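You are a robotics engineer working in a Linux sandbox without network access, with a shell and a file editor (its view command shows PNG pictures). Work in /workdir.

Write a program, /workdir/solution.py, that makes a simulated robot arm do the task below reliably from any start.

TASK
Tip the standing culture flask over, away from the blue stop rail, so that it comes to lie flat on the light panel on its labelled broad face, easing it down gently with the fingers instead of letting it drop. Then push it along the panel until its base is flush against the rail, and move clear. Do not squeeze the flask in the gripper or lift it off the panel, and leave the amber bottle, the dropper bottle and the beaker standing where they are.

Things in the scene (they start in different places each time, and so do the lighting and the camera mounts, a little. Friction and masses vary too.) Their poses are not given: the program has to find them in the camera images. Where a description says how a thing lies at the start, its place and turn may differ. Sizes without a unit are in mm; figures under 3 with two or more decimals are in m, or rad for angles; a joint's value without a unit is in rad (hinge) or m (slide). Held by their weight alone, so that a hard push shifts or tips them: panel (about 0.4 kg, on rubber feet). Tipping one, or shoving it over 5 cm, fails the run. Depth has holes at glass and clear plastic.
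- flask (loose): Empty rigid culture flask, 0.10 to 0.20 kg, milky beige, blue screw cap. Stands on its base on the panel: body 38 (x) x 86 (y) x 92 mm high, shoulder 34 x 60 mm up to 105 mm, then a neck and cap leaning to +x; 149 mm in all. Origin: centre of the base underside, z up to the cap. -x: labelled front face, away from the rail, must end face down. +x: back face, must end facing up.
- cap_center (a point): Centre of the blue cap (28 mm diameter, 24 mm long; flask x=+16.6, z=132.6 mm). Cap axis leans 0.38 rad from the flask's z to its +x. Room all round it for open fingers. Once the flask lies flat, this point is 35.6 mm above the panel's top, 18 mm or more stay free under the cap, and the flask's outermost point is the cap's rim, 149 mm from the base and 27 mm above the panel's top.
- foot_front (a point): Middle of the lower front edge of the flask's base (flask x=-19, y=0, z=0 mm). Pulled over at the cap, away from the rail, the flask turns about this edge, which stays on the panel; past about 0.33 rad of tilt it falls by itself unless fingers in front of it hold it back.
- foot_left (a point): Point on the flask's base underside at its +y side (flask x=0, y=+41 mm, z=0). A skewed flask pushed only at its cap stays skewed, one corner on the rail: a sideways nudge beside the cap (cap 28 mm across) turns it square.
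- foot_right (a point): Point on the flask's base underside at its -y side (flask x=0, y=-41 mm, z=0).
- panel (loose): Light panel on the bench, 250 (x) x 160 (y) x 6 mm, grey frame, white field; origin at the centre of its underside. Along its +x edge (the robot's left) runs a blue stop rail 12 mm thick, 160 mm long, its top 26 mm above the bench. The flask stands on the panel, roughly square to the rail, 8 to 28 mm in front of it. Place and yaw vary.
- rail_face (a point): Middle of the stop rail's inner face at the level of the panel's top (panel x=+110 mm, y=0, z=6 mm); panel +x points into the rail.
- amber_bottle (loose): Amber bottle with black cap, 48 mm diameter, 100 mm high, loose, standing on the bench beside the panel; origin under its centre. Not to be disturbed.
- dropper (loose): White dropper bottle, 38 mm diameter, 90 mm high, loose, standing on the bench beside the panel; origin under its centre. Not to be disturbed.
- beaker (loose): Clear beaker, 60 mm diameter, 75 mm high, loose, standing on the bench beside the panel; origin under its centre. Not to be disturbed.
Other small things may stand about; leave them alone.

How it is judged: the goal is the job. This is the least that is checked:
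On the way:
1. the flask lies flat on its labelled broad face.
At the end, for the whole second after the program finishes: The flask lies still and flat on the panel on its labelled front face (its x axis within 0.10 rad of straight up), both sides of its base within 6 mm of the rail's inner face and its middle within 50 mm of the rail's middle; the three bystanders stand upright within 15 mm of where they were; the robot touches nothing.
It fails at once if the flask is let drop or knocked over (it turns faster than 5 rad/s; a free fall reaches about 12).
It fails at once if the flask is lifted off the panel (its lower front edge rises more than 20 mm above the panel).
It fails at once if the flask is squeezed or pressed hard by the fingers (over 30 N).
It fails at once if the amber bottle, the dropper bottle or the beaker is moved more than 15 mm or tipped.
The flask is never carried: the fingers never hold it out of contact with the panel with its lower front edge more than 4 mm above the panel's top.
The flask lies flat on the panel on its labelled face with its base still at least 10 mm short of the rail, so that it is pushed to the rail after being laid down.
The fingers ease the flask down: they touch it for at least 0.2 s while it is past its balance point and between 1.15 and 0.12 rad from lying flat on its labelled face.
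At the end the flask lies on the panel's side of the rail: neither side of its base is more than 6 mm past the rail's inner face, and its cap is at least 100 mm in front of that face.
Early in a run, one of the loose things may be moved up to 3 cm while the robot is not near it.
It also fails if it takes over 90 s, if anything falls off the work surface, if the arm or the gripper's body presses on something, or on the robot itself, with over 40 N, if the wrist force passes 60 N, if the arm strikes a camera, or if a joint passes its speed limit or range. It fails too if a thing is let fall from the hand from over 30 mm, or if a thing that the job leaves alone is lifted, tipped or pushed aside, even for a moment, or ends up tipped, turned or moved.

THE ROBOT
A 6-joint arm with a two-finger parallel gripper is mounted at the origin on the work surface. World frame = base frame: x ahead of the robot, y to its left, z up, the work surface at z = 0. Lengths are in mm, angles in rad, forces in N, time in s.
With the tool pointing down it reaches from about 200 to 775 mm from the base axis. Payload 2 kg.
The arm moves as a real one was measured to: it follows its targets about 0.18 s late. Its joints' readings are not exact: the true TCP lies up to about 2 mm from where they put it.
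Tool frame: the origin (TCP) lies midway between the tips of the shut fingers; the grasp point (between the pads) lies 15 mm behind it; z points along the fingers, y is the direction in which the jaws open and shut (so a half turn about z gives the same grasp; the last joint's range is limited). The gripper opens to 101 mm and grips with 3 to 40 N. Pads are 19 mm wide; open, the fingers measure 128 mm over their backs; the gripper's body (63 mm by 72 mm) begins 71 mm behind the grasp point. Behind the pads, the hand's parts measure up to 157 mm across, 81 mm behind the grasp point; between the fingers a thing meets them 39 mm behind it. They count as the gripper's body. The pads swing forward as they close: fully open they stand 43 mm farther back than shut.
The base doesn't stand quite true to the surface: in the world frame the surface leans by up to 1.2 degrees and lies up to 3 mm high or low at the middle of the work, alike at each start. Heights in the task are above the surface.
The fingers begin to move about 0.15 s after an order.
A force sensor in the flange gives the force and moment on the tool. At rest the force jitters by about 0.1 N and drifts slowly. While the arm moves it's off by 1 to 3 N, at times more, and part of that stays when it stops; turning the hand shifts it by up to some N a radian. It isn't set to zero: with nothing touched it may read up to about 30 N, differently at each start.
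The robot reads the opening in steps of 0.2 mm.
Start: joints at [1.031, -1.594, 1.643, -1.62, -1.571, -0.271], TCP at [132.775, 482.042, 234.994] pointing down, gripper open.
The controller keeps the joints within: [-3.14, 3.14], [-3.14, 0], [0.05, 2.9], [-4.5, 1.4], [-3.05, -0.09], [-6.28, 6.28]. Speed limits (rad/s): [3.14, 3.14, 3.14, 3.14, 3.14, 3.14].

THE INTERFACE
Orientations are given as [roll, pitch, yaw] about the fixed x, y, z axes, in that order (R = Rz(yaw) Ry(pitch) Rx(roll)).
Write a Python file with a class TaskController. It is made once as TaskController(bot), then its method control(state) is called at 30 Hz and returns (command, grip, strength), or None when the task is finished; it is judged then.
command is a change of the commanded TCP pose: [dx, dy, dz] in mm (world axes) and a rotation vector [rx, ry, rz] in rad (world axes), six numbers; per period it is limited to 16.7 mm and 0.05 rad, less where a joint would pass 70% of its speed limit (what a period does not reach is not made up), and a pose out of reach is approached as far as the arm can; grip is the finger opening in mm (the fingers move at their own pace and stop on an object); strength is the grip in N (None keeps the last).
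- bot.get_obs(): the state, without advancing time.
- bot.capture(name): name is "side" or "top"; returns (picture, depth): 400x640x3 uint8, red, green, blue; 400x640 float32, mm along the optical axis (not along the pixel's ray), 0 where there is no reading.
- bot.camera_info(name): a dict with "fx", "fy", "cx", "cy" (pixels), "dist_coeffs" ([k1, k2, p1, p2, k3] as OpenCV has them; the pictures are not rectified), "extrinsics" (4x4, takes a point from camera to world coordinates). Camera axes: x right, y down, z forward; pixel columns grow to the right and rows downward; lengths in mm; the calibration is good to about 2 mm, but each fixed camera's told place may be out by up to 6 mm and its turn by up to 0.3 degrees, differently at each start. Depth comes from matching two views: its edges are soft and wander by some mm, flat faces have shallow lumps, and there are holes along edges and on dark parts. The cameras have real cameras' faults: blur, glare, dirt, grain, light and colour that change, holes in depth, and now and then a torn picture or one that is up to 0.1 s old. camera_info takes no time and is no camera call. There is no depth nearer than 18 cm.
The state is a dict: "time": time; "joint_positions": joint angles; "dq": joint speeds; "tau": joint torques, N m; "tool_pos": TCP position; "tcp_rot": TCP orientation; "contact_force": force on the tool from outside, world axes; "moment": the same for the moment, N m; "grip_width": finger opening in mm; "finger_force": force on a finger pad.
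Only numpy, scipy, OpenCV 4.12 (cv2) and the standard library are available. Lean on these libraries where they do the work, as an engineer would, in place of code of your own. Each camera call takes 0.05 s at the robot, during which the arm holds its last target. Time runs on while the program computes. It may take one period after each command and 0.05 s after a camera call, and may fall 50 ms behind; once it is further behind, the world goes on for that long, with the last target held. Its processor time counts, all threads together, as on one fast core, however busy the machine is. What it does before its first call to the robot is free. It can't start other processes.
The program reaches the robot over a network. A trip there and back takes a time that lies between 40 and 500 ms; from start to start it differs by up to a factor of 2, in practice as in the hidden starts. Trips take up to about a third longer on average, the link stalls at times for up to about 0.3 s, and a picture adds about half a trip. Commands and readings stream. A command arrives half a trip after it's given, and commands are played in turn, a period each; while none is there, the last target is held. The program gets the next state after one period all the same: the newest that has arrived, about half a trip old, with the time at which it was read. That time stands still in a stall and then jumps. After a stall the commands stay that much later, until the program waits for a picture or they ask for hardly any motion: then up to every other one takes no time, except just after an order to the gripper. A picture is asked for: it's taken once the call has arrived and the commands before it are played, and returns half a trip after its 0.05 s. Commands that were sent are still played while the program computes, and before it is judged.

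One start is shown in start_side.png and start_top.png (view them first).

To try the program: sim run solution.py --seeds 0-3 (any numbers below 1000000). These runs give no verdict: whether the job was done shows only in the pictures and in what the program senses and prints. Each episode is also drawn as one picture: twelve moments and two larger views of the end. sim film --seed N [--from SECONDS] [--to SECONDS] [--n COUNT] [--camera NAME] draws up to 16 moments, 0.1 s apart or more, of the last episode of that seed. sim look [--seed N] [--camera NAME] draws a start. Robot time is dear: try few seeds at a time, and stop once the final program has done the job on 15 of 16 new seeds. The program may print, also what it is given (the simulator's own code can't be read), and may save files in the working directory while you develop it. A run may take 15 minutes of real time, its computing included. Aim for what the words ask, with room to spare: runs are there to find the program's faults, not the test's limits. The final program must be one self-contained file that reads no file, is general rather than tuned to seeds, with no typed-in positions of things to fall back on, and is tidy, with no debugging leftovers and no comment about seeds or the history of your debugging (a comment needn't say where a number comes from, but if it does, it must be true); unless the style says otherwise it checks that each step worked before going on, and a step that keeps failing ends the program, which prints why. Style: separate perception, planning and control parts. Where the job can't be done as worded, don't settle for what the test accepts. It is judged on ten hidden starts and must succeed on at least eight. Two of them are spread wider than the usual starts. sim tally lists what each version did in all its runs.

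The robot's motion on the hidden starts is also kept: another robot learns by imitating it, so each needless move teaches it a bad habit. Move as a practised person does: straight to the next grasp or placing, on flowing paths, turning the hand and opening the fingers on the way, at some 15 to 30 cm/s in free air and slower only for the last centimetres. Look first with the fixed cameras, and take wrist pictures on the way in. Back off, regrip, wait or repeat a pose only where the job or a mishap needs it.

View /workdir/start_side.png

View /workdir/start_top.png

```bash
cd /workdir; ls -la; sim --help; sim run --help; nproc; python3 -c "import sys,cv2,scipy;print(sys.version,cv2.__version__,scipy.__version__)"; pip list 2>/dev/null
```

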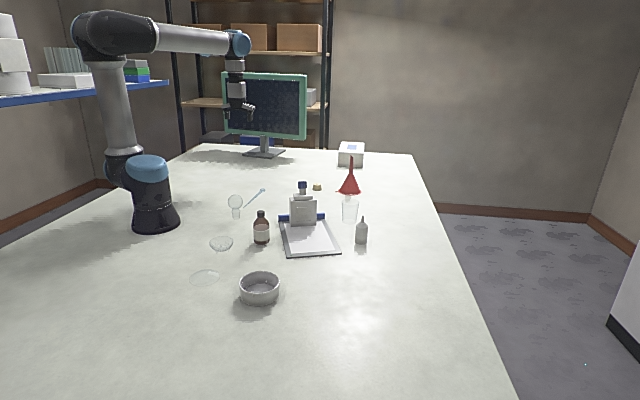

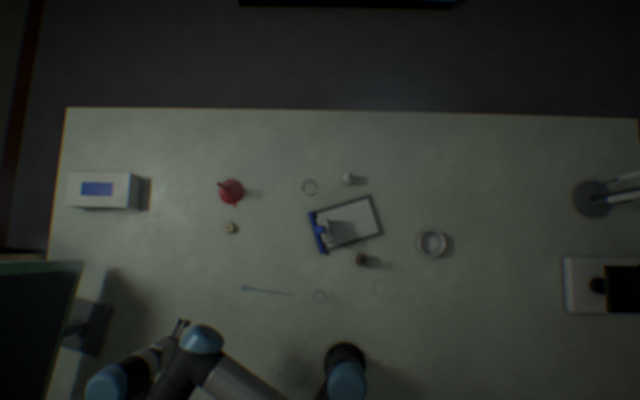

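```text
total 600
drwxr-xr-x  3 agent agent   4096 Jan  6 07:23 .
drwxr-xr-x 23 root  root    4096 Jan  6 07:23 ..
drwxr-xr-x  2 agent agent   4096 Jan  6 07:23 pics
-rw-r--r--  1 agent agent 309917 Jan  1  1970 start_side.png
-rw-r--r--  1 agent agent 287260 Jan  1  1970 start_top.png
usage: sim [-h] {run,look,film,tally} ...

positional arguments:
  {run,look,film,tally}

options:
  -h, --help            show this help message and exit
usage: sim run [-h] [--seeds SEEDS] [--film] program

positional arguments:
  program

options:
  -h, --help     show this help message and exit
  --seeds SEEDS
  --film
4
3.13.15 (main, Aug  5 2026, 12:25:43) [GCC 15.3.0] 4.12.0 1.16.1
```

```bash
cd /workdir; sim look --help; sim film --help; sim tally; ls pics; mkdir -p data
cat > grab.py <<'E'
import numpy as np, pickle, time, os
class TaskController:
    def __init__(s,bot):
        s.bot=bot
        d={'obs':bot.get_obs()}
        print(d['obs'])
        for n in ('side','top'):
            d[n+'_info']=bot.camera_info(n)
            d[n]=[]
        for k in range(3):
            for n in ('side','top'):
                d[n].append(bot.capture(n)); print(bot.get_obs()['time'])
        print(d['side_info'],d['top_info'])
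        pickle.dump(d,open('/workdir/data/g%d.pkl'%int(time.time()*1000),'wb'))
    def control(s,st):
        return None
E
time sim run grab.py --seeds 0-3; ls data pics
```

```text
usage: sim look [-h] [--seed SEED] [--camera CAMERA]

options:
  -h, --help       show this help message and exit
  --seed SEED
  --camera CAMERA
usage: sim film [-h] [--seed SEED] [--from START] [--to STOP] [--n N]
                [--camera CAMERA]

options:
  -h, --help       show this help message and exit
  --seed SEED
  --from START
  --to STOP
  --n N
  --camera CAMERA
no runs yet
seed 0: ran (2.48 s)
  peaks (forces smoothed over 0.04 s; joint_speed as a share of its limit): {'wrist_N': 0.02, 'joint_speed': 0.0}
  printed:
    {'time': 0.0, 'joint_positions': array([ 1.030692, -1.5939  ,  1.6434  , -1.6203  , -1.5708  , -0.271308]), 'dq': array([ 1.73952115e-03, -1.19828351e-03, -4.06065709e-03, -1.07167472e-03,
           -3.21842465e-03, -9.48869947e-05]), 'tau': array([-1.87402090e-02, -2.16630869e+01, -2.25051405e+01, -2.39992986e+00,
           -1.09067774e-02,  1.74671310e-03]), 'tool_pos': array([132.77916906, 482.04049081, 234.99386732]), 'tcp_rot': array([ 3.14158813e+00, -2.55445470e-06,  1.30200000e+00]), 'contact_force': array([  5.96622259,  10.99967229, -18.39463418]), 'moment': array([ 0.2797147 , -0.35388671, -0.11990185]), 'finger_force': 0.0, 'grip_width': 100.80000000000001}
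    0.1417
    0.3667
    0.55
    0.7583
    0.9417
    1.1333
    {'fx': 361.48333333333335, 'fy': 361.06666666666666, 'cx': 319.04166666666663, 'cy': 198.56666666666666, 'dist_coeffs': array([-0.05472,  0.0615 ,  0.0004 ,  0.00075, -0.02051]), 'extrinsics': array([[ 9.96231557e-01,  3.66685924e-02, -7.86008864e-02,
             6.36711728e+02],
           [ 8.62895966e-02, -3.27464595e-01,  9.40915004e-01,
            -1.01386939e+03],
           [ 8.76302126e-03, -9.44151658e-01, -3.29394682e-01,
             4.80256274e+02],
           [ 0.00000000e+00,  0.00000000e+00,  0.00000000e+00,
             1.00000000e+00]])} {'fx': 334.0, 'fy': 334.0, 'cx': 323.2142857142857, 'cy': 206.92857142857142, 'dist_coeffs': array([-0.0299,  0.    ,  0.    ,  0.    ,  0.    ]), 'extrinsics': array([[-7.32974230e-03, -9.90925911e-01,  1.34209215e-01,
             3.91330106e+02],
           [-9.99955720e-01,  8.05543361e-03,  4.86494276e-03,
             5.19850242e+01],
           [-5.90191126e-03, -1.34167613e-01, -9.90941077e-01,
             1.23442679e+03],
           [ 0.00000000e+00,  0.00000000e+00,  0.00000000e+00,
             1.00000000e+00]])}
seed 1: ran (2.1 s)
  peaks (forces smoothed over 0.04 s; joint_speed as a share of its limit): {'wrist_N': 0.02, 'joint_speed': 0.0}
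  printed:
    {'time': 0.0, 'joint_positions': array([ 1.030704, -1.5939  ,  1.6434  , -1.6203  , -1.5708  , -0.271296]), 'dq': array([-0.00081349,  0.00060141, -0.00351614,  0.00031119,  0.0038858 ,
            0.00312642]), 'tau': array([-1.78004363e-02, -2.16687697e+01, -2.25029956e+01, -2.39928627e+00,
           -6.11790468e-03,  4.04889927e-03]), 'tool_pos': array([132.77338457, 482.04208413, 234.99386732]), 'tcp_rot': array([ 3.14158813e+00, -2.55450898e-06,  1.30200000e+00]), 'contact_force': array([  1.50890034, -10.81956375,  -4.75229674]), 'moment': array([-0.1122483 ,  0.04118824, -0.11462322]), 'finger_force': 0.0, 'grip_width': 100.80000000000001}
    0.1083
    0.2417
    0.3833
    0.5083
    0.6417
    0.775
    {'fx': 361.48333333333335, 'fy': 361.06666666666666, 'cx': 319.04166666666663, 'cy': 198.56666666666666, 'dist_coeffs': array([-0.05472,  0.0615 ,  0.0004 ,  0.00075, -0.02051]), 'extrinsics': array([[ 9.96821200e-01,  3.01043398e-04, -7.96705973e-02,
             6.36302277e+02],
           [ 7.48864642e-02, -3.44865590e-01,  9.35660057e-01,
            -9.99653365e+02],
           [-2.71939732e-02, -9.38652031e-01, -3.43791875e-01,
             4.94786621e+02],
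           [ 0.00000000e+00,  0.00000000e+00,  0.00000000e+00,
             1.00000000e+00]])} {'fx': 334.0, 'fy': 334.0, 'cx': 323.2142857142857, 'cy': 206.92857142857142, 'dist_coeffs': array([-0.0299,  0.    ,  0.    ,  0.    ,  0.    ]), 'extrinsics': array([[-1.99994959e-02, -9.89501482e-01,  1.43132238e-01,
             3.73858878e+02],
           [-9.99734598e-01,  2.14295310e-02,  8.45626837e-03,
             6.23929064e+01],
           [-1.14347468e-02, -1.42925129e-01, -9.89667446e-01,
             1.25559682e+03],
           [ 0.00000000e+00,  0.00000000e+00,  0.00000000e+00,
             1.00000000e+00]])}
seed 2: ran (2.51 s)
  peaks (forces smoothed over 0.04 s; joint_speed as a share of its limit): {'wrist_N': 0.02, 'joint_speed': 0.0}
  printed:
    {'time': 0.0, 'joint_positions': array([ 1.030704, -1.5939  ,  1.6434  , -1.6203  , -1.5708  , -0.271296]), 'dq': array([-0.00127387, -0.0017036 ,  0.00198418,  0.00179688,  0.00209692,
           -0.00280953]), 'tau': array([-1.87246407e-02, -2.16725897e+01, -2.25053099e+01, -2.40001625e+00,
           -1.05135467e-02, -3.10845114e-03]), 'tool_pos': array([132.77338457, 482.04208413, 234.99386732]), 'tcp_rot': array([ 3.14158813e+00, -2.55450898e-06,  1.30200000e+00]), 'contact_force': array([ -0.45025783,  -3.8489322 , -15.87446603]), 'moment': array([ 0.12056833,  0.2236881 , -0.05630159]), 'finger_force': 0.0, 'grip_width': 100.80000000000001}
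    0.15
    0.3333
    0.5417
    0.75
    0.9667
    1.1583
    {'fx': 361.48333333333335, 'fy': 361.06666666666666, 'cx': 319.04166666666663, 'cy': 198.56666666666666, 'dist_coeffs': array([-0.05472,  0.0615 ,  0.0004 ,  0.00075, -0.02051]), 'extrinsics': array([[ 9.96794254e-01,  4.05638420e-02, -6.89622380e-02,
             6.32611602e+02],
           [ 7.90285449e-02, -3.64759227e-01,  9.27741988e-01,
            -9.95891934e+02],
           [ 1.24781668e-02, -9.30217868e-01, -3.66795603e-01,
             5.16579376e+02],
           [ 0.00000000e+00,  0.00000000e+00,  0.00000000e+00,
             1.00000000e+00]])} {'fx': 334.0, 'fy': 334.0, 'cx': 323.2142857142857, 'cy': 206.92857142857142, 'dist_coeffs': array([-0.0299,  0.    ,  0.    ,  0.    ,  0.    ]), 'extrinsics': array([[ 1.45247193e-02, -9.90240256e-01,  1.38611930e-01,
             3.85297115e+02],
           [-9.99712770e-01, -1.70248289e-02, -1.68681264e-02,
             7.93063657e+01],
           [ 1.90633422e-02, -1.38327111e-01, -9.90203110e-01,
             1.26101944e+03],
           [ 0.00000000e+00,  0.00000000e+00,  0.00000000e+00,
             1.00000000e+00]])}
seed 3: ran (2.38 s)
  peaks (forces smoothed over 0.04 s; joint_speed as a share of its limit): {'wrist_N': 0.02, 'joint_speed': 0.0}
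  printed:
    {'time': 0.0, 'joint_positions': array([ 1.030704, -1.5939  ,  1.6434  , -1.6203  , -1.5708  , -0.271296]), 'dq': array([-1.88186787e-03,  1.79521163e-03,  4.04942659e-05,  2.53177822e-03,
           -8.69413700e-04, -1.94255190e-03]), 'tau': array([-2.23517810e-02, -2.16790078e+01, -2.25062862e+01, -2.39515430e+00,
           -8.46853269e-03, -6.08232943e-04]), 'tool_pos': array([132.77338457, 482.04208413, 234.99386732]), 'tcp_rot': array([ 3.14158813e+00, -2.55450898e-06,  1.30200000e+00]), 'contact_force': array([5.29322572, 0.20948631, 0.94506505]), 'moment': array([ 0.00222834, -0.06999605, -0.03243301]), 'finger_force': 0.0, 'grip_width': 100.80000000000001}
    0.1333
    0.3083
    0.4833
    0.675
    0.8583
    1.0333
    {'fx': 361.48333333333335, 'fy': 361.06666666666666, 'cx': 319.04166666666663, 'cy': 198.56666666666666, 'dist_coeffs': array([-0.05472,  0.0615 ,  0.0004 ,  0.00075, -0.02051]), 'extrinsics': array([[ 9.96586599e-01,  3.52215799e-02, -7.46631827e-02,
             6.16259492e+02],
           [ 8.21222487e-02, -3.30600842e-01,  9.40190948e-01,
            -9.90021326e+02],
           [ 8.43129954e-03, -9.43113208e-01, -3.32364844e-01,
             4.81171537e+02],
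           [ 0.00000000e+00,  0.00000000e+00,  0.00000000e+00,
             1.00000000e+00]])} {'fx': 334.0, 'fy': 334.0, 'cx': 323.2142857142857, 'cy': 206.92857142857142, 'dist_coeffs': array([-0.0299,  0.    ,  0.    ,  0.    ,  0.    ]), 'extrinsics': array([[ 2.32766423e-02, -9.93832403e-01,  1.08422102e-01,
             3.98328208e+02],
           [-9.99609805e-01, -2.14614983e-02,  1.78785263e-02,
             6.25016087e+01],
           [-1.54413580e-02, -1.08795948e-01, -9.93944167e-01,
             1.26177728e+03],
           [ 0.00000000e+00,  0.00000000e+00,  0.00000000e+00,
             1.00000000e+00]])}
4 run
data:
g1799220286188.pkl
g1799220286562.pkl
g1799220286934.pkl
g1799220287290.pkl

pics:

real	0m24.692s
user	0m0.069s
sys	0m0.024s
```

```bash
cd /workdir; cat > view.py <<'E'
import pickle,glob,cv2,numpy as np,sys
fs=sorted(glob.glob('data/g*.pkl'))
def proj(info,P):
    T=np.linalg.inv(info['extrinsics']);K=np.array([[info['fx'],0,info['cx']],[0,info['fy'],info['cy']],[0,0,1]])
    return cv2.projectPoints(np.array(P,float).reshape(-1,3),cv2.Rodrigues(T[:3,:3])[0],T[:3,3],K,info['dist_coeffs'])[0].reshape(-1,2)
def cloud(info,d):
    K=np.array([[info['fx'],0,info['cx']],[0,info['fy'],info['cy']],[0,0,1]])
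    u,v=np.meshgrid(np.arange(640.),np.arange(400.))
    n=cv2.undistortPoints(np.stack([u,v],-1).reshape(-1,1,2),K,info['dist_coeffs']).reshape(400,640,2)
    P=np.dstack([n*d[...,None],d]);E=info['extrinsics']
    return P@E[:3,:3].T+E[:3,3]
if __name__=='__main__':
  rows=[]
  for f in fs[int(sys.argv[1]):int(sys.argv[2])]:
    d=pickle.load(open(f,'rb'));r=[]
    for n in ('side','top'):
        im,dep=d[n][0];c=proj(d[n+'_info'],[500,0,40])[0].astype(int)
        W=cloud(d[n+'_info'],dep)
        z=cv2.applyColorMap(np.clip((W[...,2]+15)*1.5,0,255).astype(np.uint8),cv2.COLORMAP_TURBO);z[dep==0]=0
        im=im[...,::-1]
        if n=='top': im=np.clip(im*(170/np.median(im[150:300,250:400])),0,255).astype(np.uint8)
        for a in (im,z): r.append(cv2.resize(a[c[1]-55:c[1]+55,c[0]-60:c[0]+60],None,fx=4,fy=4,interpolation=cv2.INTER_NEAREST))
    rows.append(np.hstack(r))
  cv2.imwrite('v.png',np.vstack(rows))
E
python3 view.py 0 4
```

View /workdir/v.png

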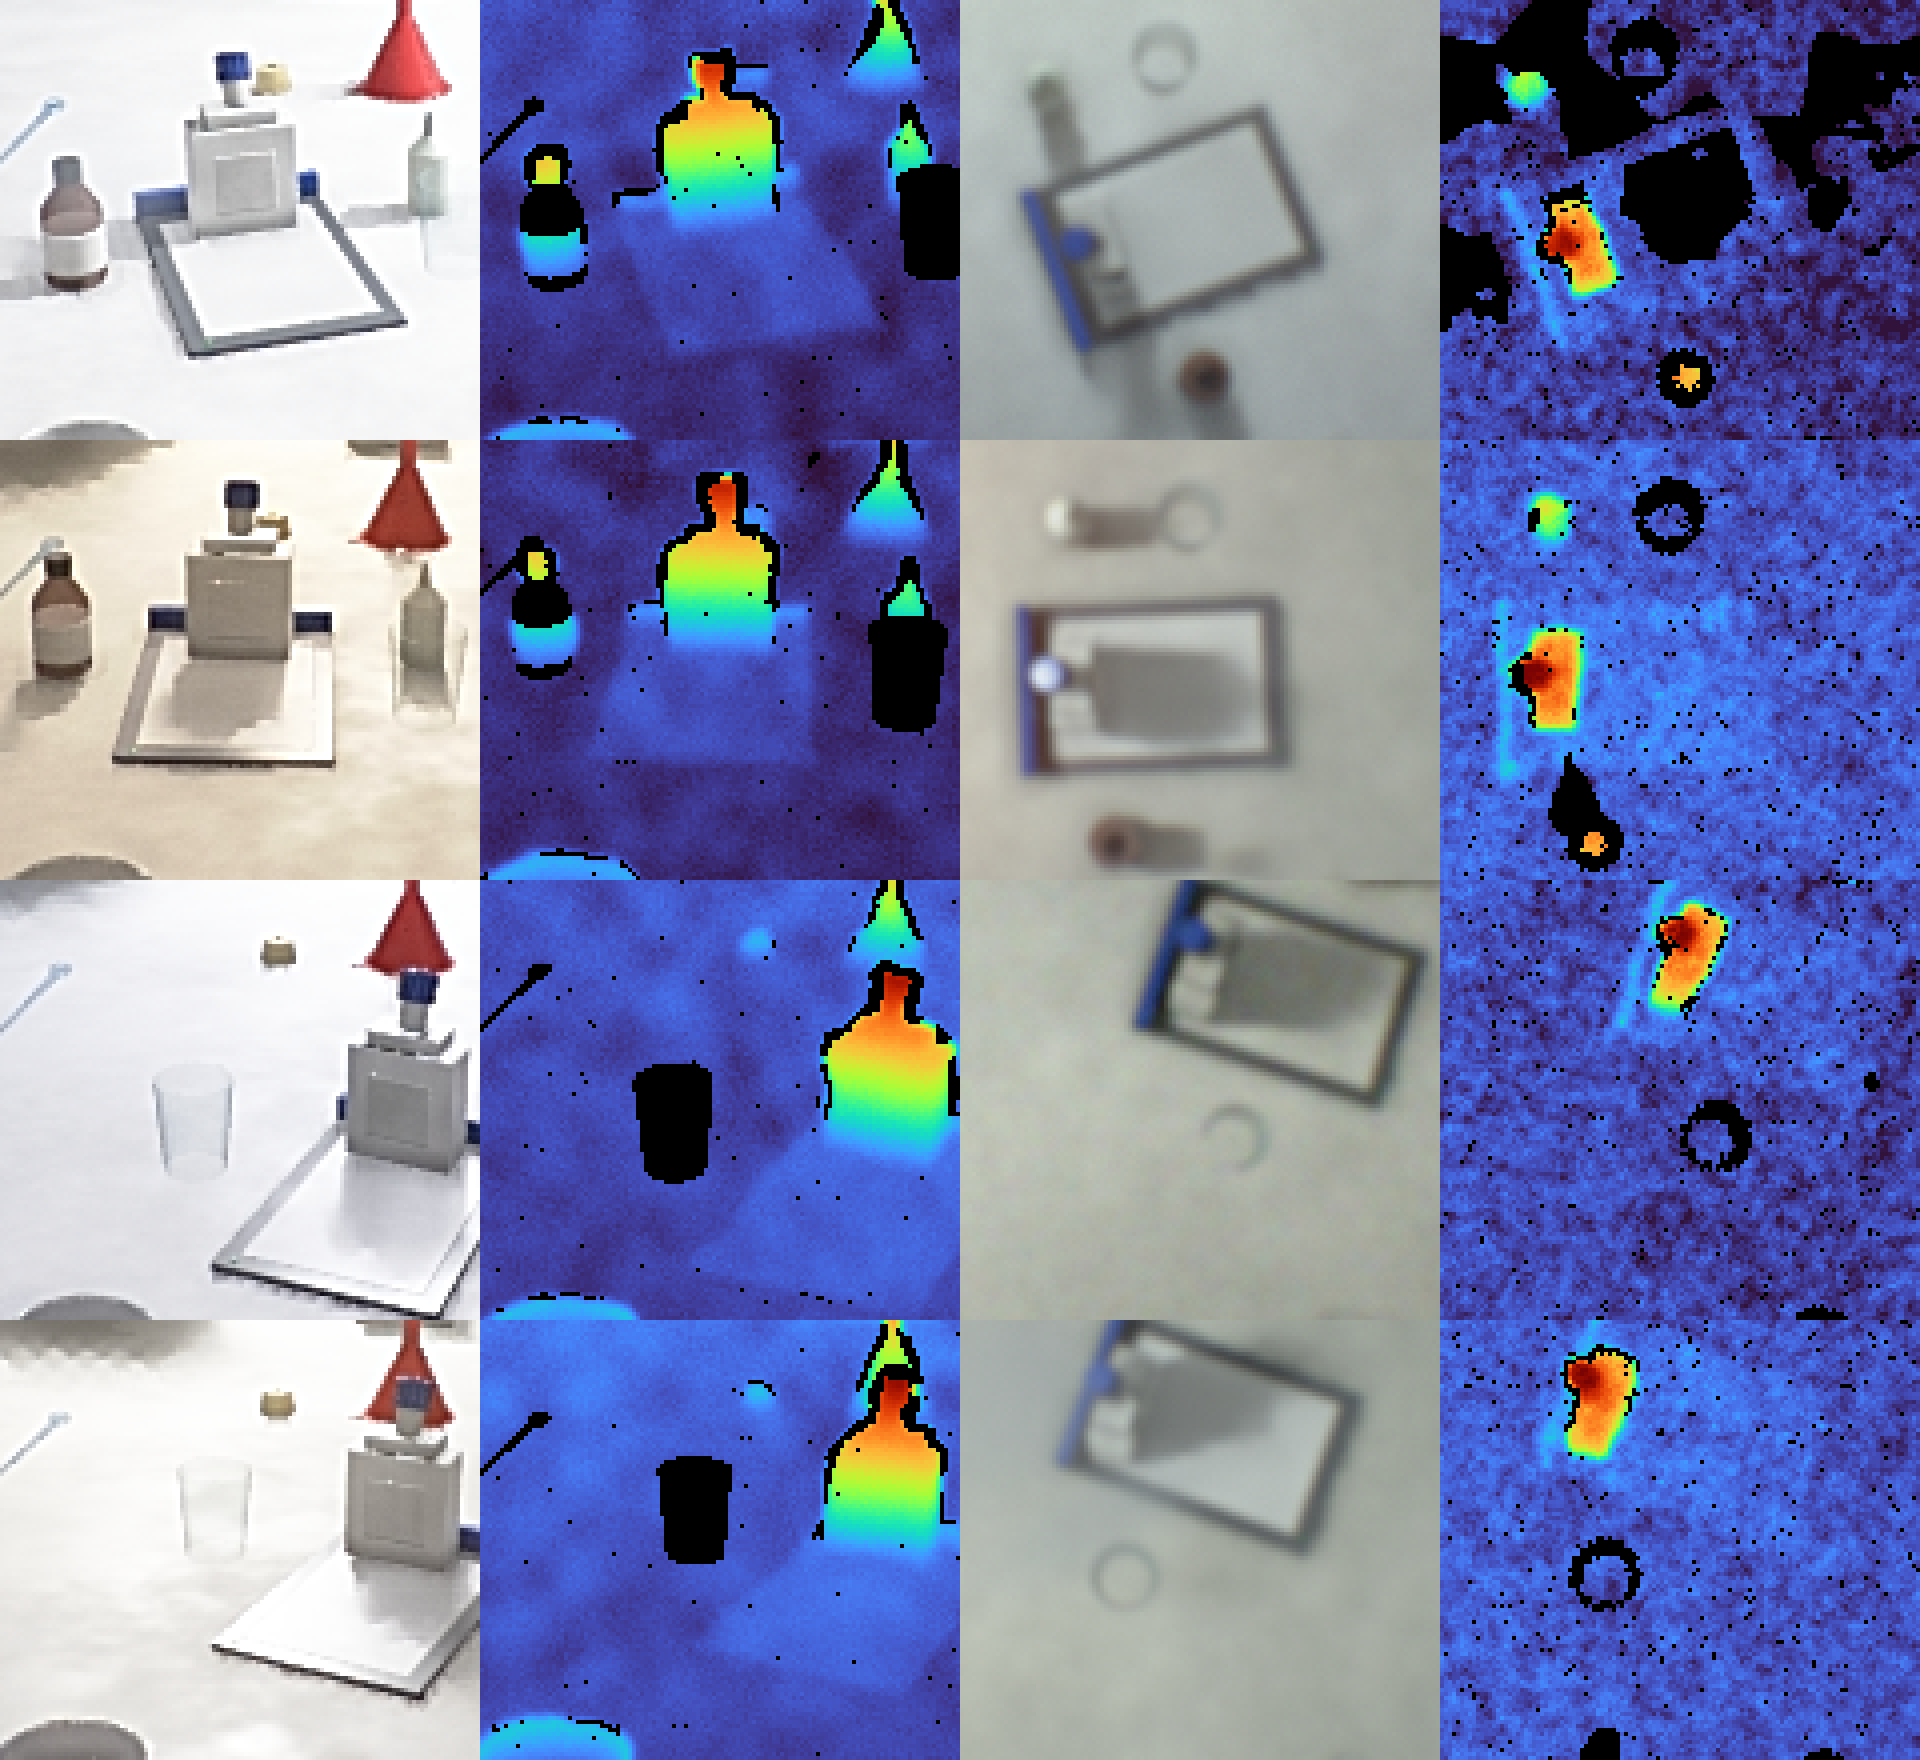

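```bash
cd /workdir; cat > probe.py <<'E'
import numpy as np, pickle, time
from scipy.spatial.transform import Rotation as R
class TaskController:
    def __init__(s,bot):
        s.bot=bot; s.g=s.run(); s.log=[]
    def move(s,p,r,w,T):
        n=int(T*30);p=np.array(p,float);dp=p-s.p;dr=(r*s.r.inv()).as_rotvec()
        u=np.linspace(0,1,n+1);u=u**3*(10-15*u+6*u*u)
        for d in np.diff(u): yield np.r_[dp*d,dr*d],w,10
        s.p,s.r=p,r
        for i in range(25): yield np.zeros(6),w,10
    def snap(s):
        d={n:s.bot.capture(n) for n in('side','top')};d['obs']=s.bot.get_obs();s.log.append(d)
        o=d['obs'];print(o['time'],o['tool_pos'].round(1),s.p,o['tcp_rot'].round(3),o['joint_positions'].round(2),o['grip_width'],o['contact_force'].round(1))
    def run(s):
        o=s.bot.get_obs();s.p=o['tool_pos'];s.r=R.from_euler('xyz',o['tcp_rot'])
        E=lambda y,t=0:R.from_euler('x',t)*R.from_euler('xyz',[np.pi,0,y])
        s.snap()
        yield from s.move([500,80,200],E(0),60,2.5);s.snap()
        yield from s.move([500,80,200],E(np.pi/2),60,2.2);s.snap()
        yield from s.move([480,-580,280],E(np.pi/2),101,3.5);s.snap()
        for w in (70,42,0):
            yield from s.move([480,-580,280],E(np.pi/2),w,.5);s.snap()
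        yield from s.move([480,-580,280],E(0),42,2.2);s.snap()
        pickle.dump(dict(log=s.log,info={n:s.bot.camera_info(n) for n in('side','top')}),open('/workdir/data/probe.pkl','wb'))
    def control(s,st):
        return next(s.g,None)
E
sim run probe.py --seeds 1
cat > v2.py <<'E'
from view import *
D=pickle.load(open('data/probe.pkl','rb'));I=D['info']
T=[]
for i,d in enumerate(D['log']):
    im,dep=d['side'];c=proj(I['side'],d['obs']['tool_pos']+[0,0,60 if i>2 else 30])[0].astype(int)
    h=80 if i>2 else 40
    W=cloud(I['side'],dep)
    z=cv2.applyColorMap(np.clip((W[...,1]-d['obs']['tool_pos'][1]+64)*2,0,255).astype(np.uint8),cv2.COLORMAP_TURBO);z[dep==0]=0
    im=(255*(im[...,::-1]/255)**.7).astype(np.uint8)
    T.append(np.vstack([cv2.resize(cv2.getRectSubPix(a,(2*h,2*h),(c[0]-.5,c[1]-.5)),(480,480),interpolation=cv2.INTER_NEAREST) for a in(im,z)]))
cv2.imwrite('v.png',np.vstack([np.hstack(T[:4]),np.hstack(T[4:])]))
cv2.imwrite('v2.png',np.vstack([np.hstack([d['side'][0],d['top'][0]]) for d in D['log'][:3]])[...,::-1])
E
python3 v2.py
```

View /workdir/v.png

View /workdir/v2.png

```text
seed 1: ran (21.25 s)
  peaks (forces smoothed over 0.04 s; joint_speed as a share of its limit): {'wrist_N': 0.56, 'joint_speed': 0.41}
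  printed:
    0.2417 [132.8 482.  235. ] [132.77338457 482.04208413 234.99386732] [ 3.142 -0.     1.302] [ 1.03 -1.59  1.64 -1.62 -1.57 -0.27] 100.80000000000001 [  1.5 -10.8  -4.7]
    3.8667 [500.  80. 200.] [500.  80. 200.] [ 3.142 -0.    -0.   ] [-0.11 -1.57  1.71 -1.71 -1.57 -0.11] 60.00000000000001 [-7.9 -9.8 -4.7]
    7.1667 [500.  80. 200.] [500.  80. 200.] [-3.142  0.     1.571] [-0.11 -1.57  1.71 -1.71 -1.57 -1.68] 60.00000000000001 [ 2.3 -8.6 -4.9]
    11.7833 [ 480. -580.  280.] [ 480. -580.  280.] [ 3.142 -0.     1.571] [-1.06 -0.89  0.58 -1.26 -1.57 -2.63] 100.80000000000001 [ 3.8 -8.8 -5. ]
    13.3917 [ 480. -580.  280.] [ 480. -580.  280.] [-3.142  0.     1.571] [-1.06 -0.89  0.58 -1.26 -1.57 -2.63] 69.92000000000002 [ 3.8 -8.8 -4.8]
    15.0 [ 480. -580.  280.] [ 480. -580.  280.] [-3.142  0.     1.571] [-1.06 -0.89  0.58 -1.26 -1.57 -2.63] 41.92000000000001 [ 3.7 -8.8 -5. ]
    16.6167 [ 480. -580.  280.] [ 480. -580.  280.] [-3.142  0.     1.571] [-1.06 -0.89  0.58 -1.26 -1.57 -2.63] -0.0 [ 3.6 -8.6 -4.9]
    19.925 [ 480. -580.  280.] [ 480. -580.  280.] [ 3.142  0.    -0.   ] [-1.06 -0.89  0.58 -1.26 -1.57 -1.06] 41.92000000000001 [ -7.1 -11.   -5. ]
seed 1 drawn, picture: /workdir/pics/film_5_1.png
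1 run
```

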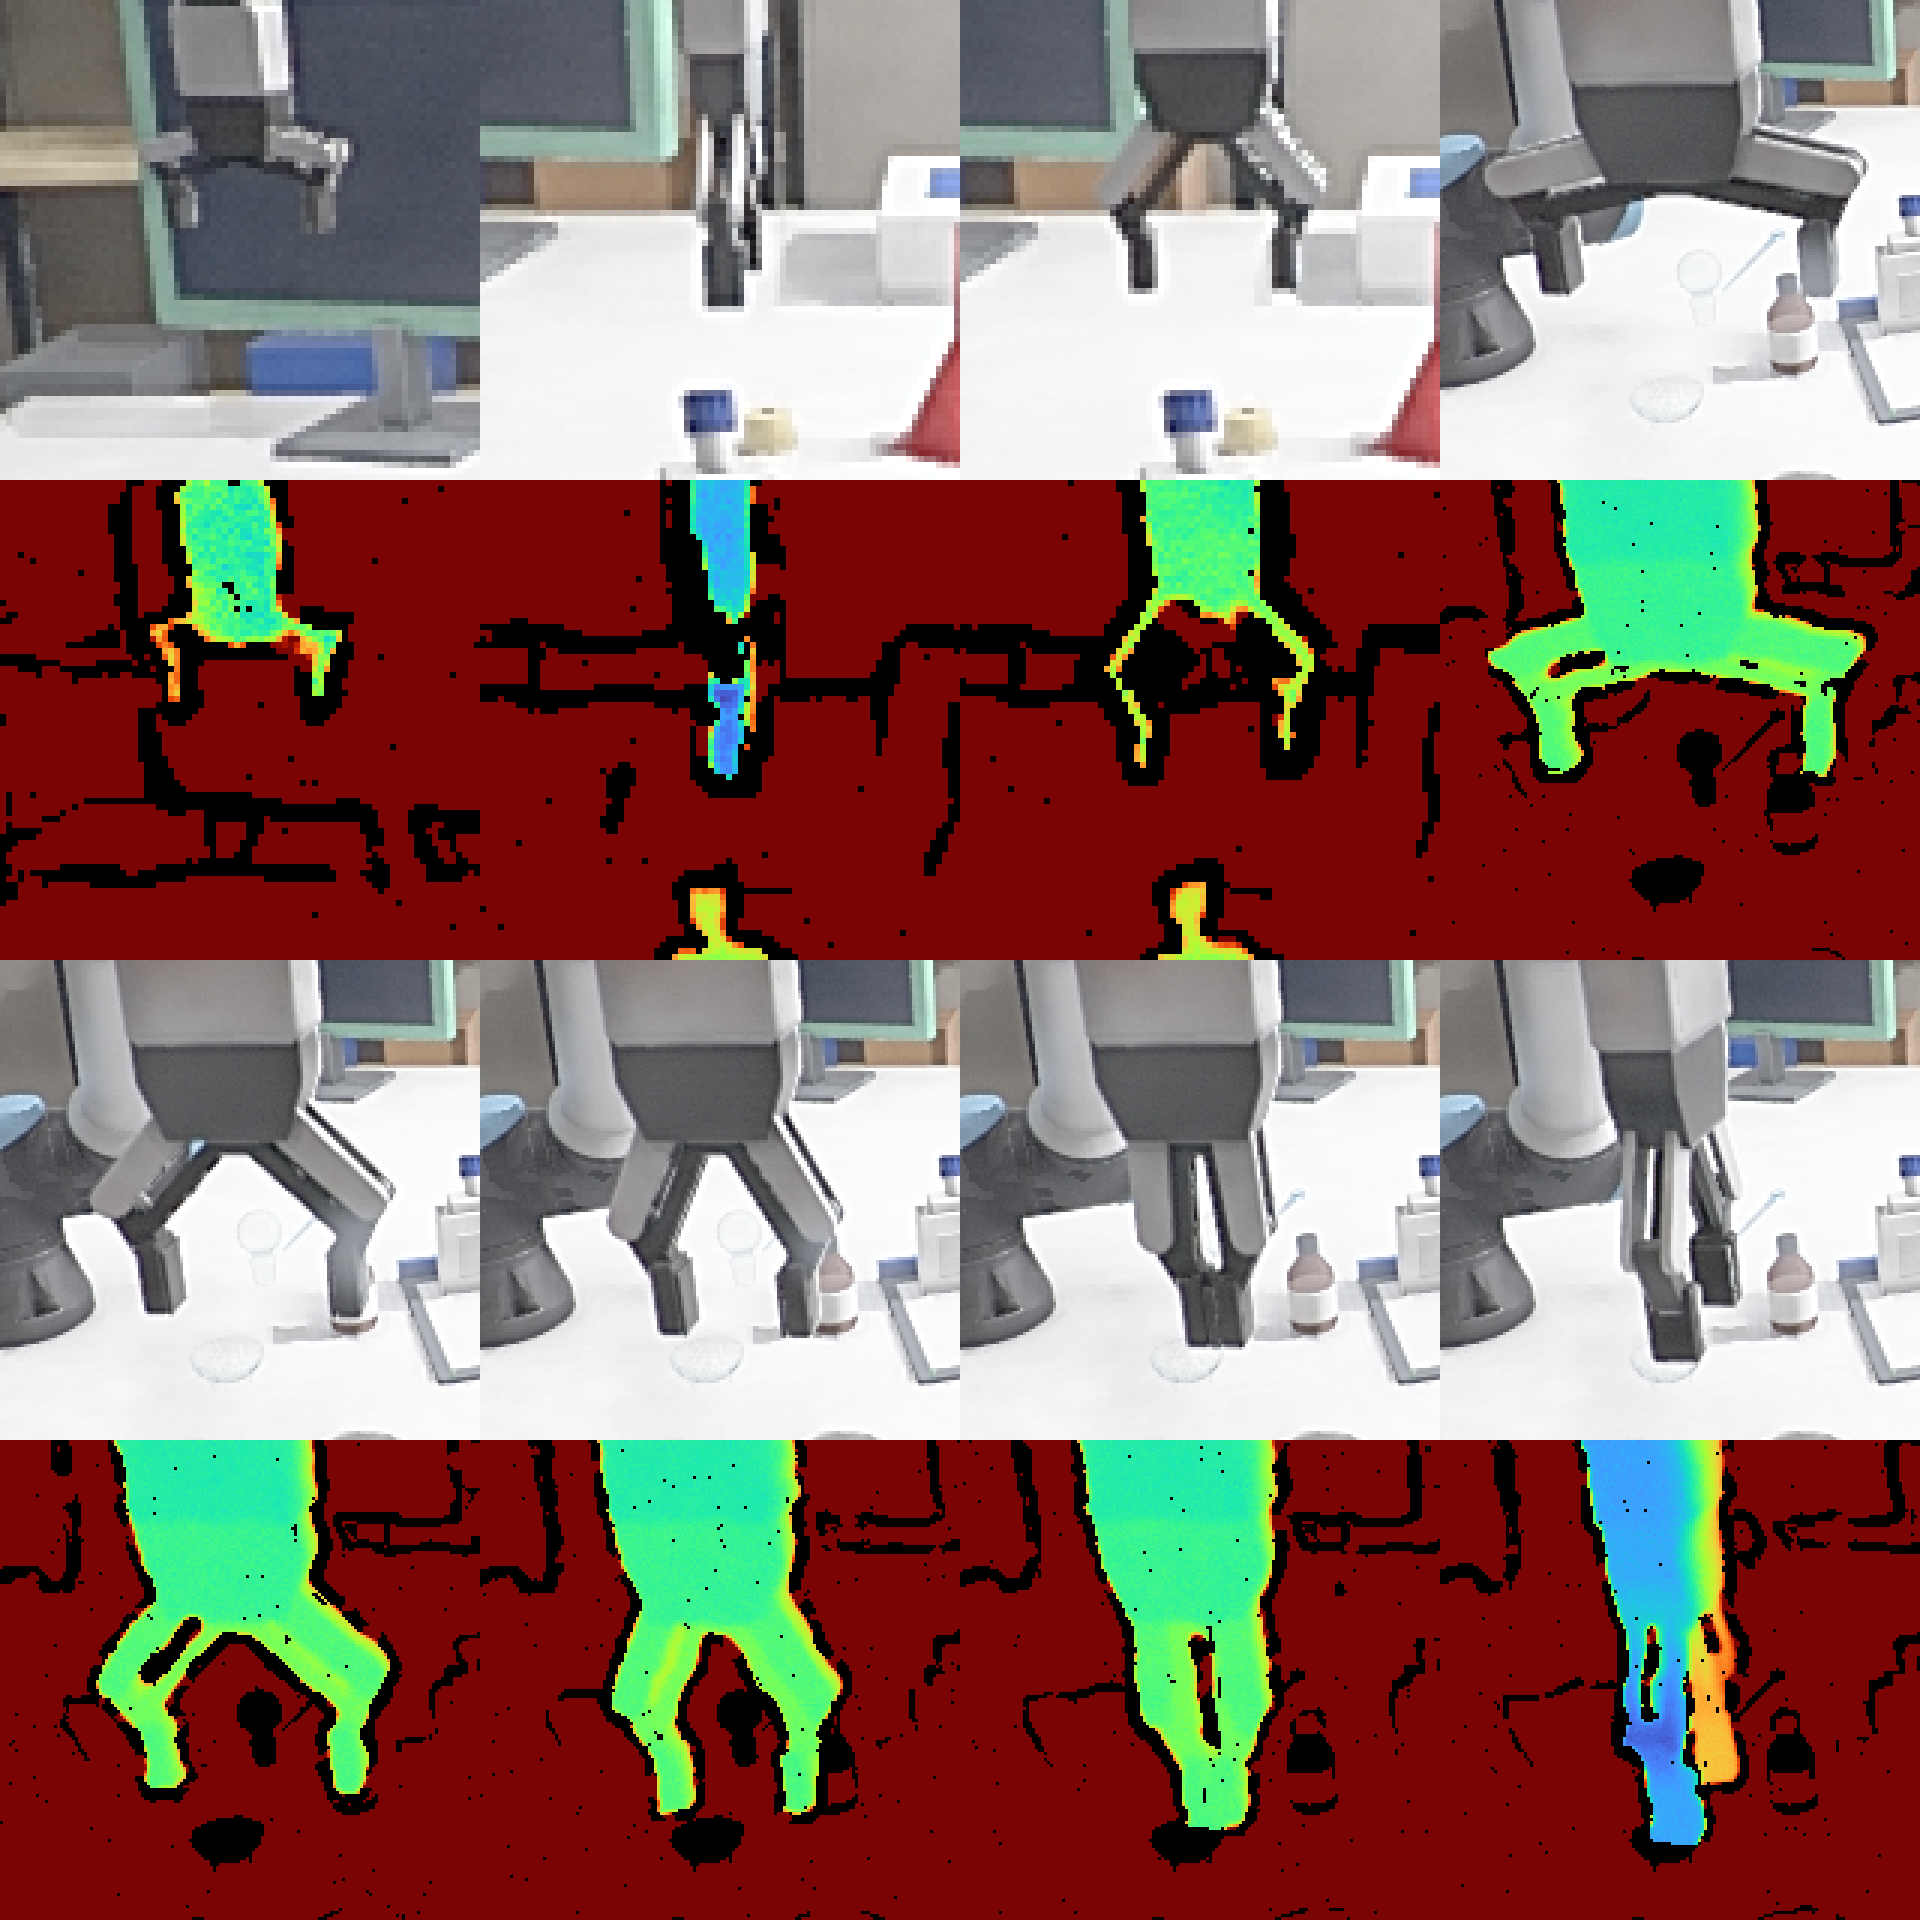

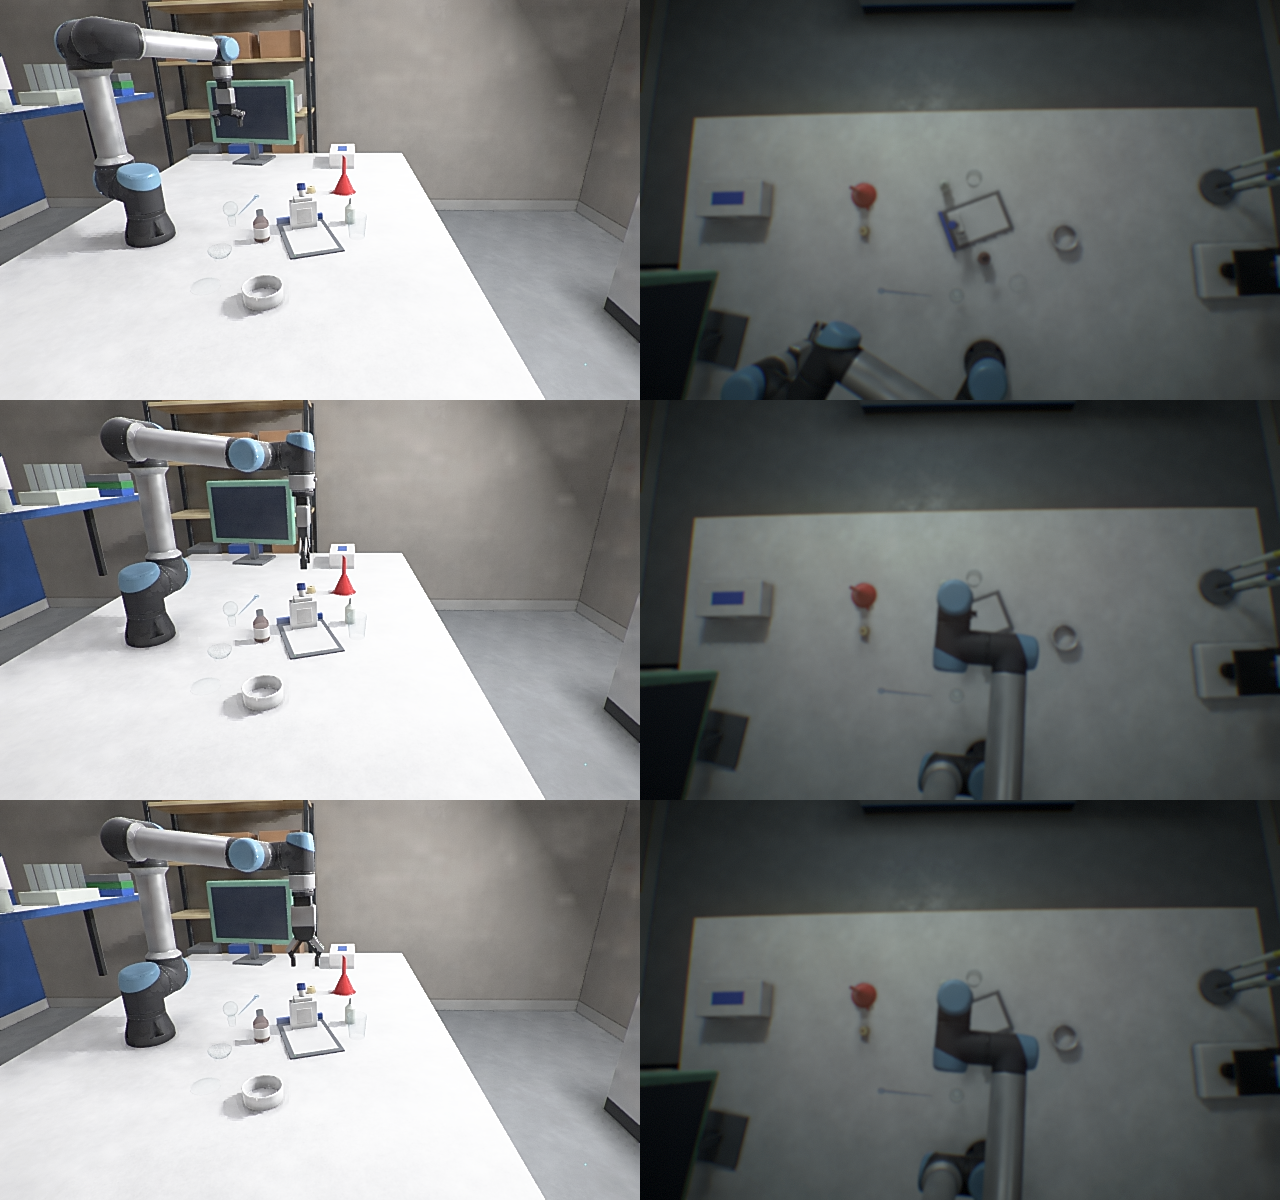

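```bash
cd /workdir; cat > v3.py <<'E'
from view import *
from scipy.spatial.transform import Rotation as R
D=pickle.load(open('data/probe.pkl','rb'));I=D['info']
def plot(P,C,a,b,lim,s=3):
    im=np.full(((lim[3]-lim[2])*s,(lim[1]-lim[0])*s,3),(200,230,200),np.uint8)
    for x in range(lim[0],lim[1],10): cv2.line(im,((x-lim[0])*s,0),((x-lim[0])*s,9999),(255,0,0) if x%50==0 else (255,255,255))
    for y in range(lim[2],lim[3],10): cv2.line(im,(0,(y-lim[2])*s),(9999,(y-lim[2])*s),(255,0,0) if y%50==0 else (255,255,255))
    for p,c in zip(P,C): cv2.circle(im,(int((p[a]-lim[0])*s),int((p[b]-lim[2])*s)),1,tuple(int(k) for k in c[::-1]),-1)
    return im
if __name__=='__main__':
  T=[]
  for i in (1,2,5,7):
    d=D['log'][i];im,dep=d['side'];W=cloud(I['side'],dep)
    r=R.from_euler('xyz',d['obs']['tcp_rot']);P=r.inv().apply(W.reshape(-1,3)-d['obs']['tool_pos'])
    m=(abs(P[:,0])<70)&(abs(P[:,1])<80)&(P[:,2]<20)&(P[:,2]>-300);P=P[m];C=im.reshape(-1,3)[m]
    T.append(np.vstack([plot(P,C,k,2,(-80,80,-300,20)) for k in(0,1)]))
  cv2.imwrite('v.png',np.hstack(T))
  for f in fs:
    d=pickle.load(open(f,'rb'))
    for n in('side','top'):
      for k in range(2):
        dep=d[n][k][1];W=cloud(d[n+'_info'],dep);m=(dep>0)&(abs(W[...,0]-500)<250)&(abs(W[...,1])<350)&(abs(W[...,2])<25);P=W[m]
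        A=np.c_[P[:,0]-500,P[:,1],np.ones(len(P))];k=np.ones(len(P),bool)
        for it in range(6):
            c=np.linalg.lstsq(A[k],P[k,2])[0];e=P[:,2]-A@c;k=abs(e)<2.2*e[k].std()
        print(n,np.degrees(c[:2]).round(2),c[2].round(1),e[k].std().round(2))
E
python3 v3.py
```

View /workdir/v.png

```text
side [-0.23  0.65] -6.7 1.72
side [-0.3   0.61] -6.7 1.78
top [-0.2   0.69] -5.4 4.29
top [-0.15  0.64] -5.8 4.32
side [-0.08  0.14] -8.7 1.56
side [-0.11  0.12] -8.7 1.52
top [-0.26  0.29] 3.2 4.15
top [-0.22  0.25] 3.2 4.13
side [0.34 0.58] -1.7 2.02
side [0.27 0.55] -1.9 1.86
top [0.23 0.35] -1.8 4.17
top [0.28 0.36] -1.7 4.17
side [-0.35  0.59] -0.4 1.66
side [-0.37  0.65] -0.3 1.63
top [0.05 0.5 ] 1.9 3.92
top [-0.01  0.49] 1.9 4.06
```

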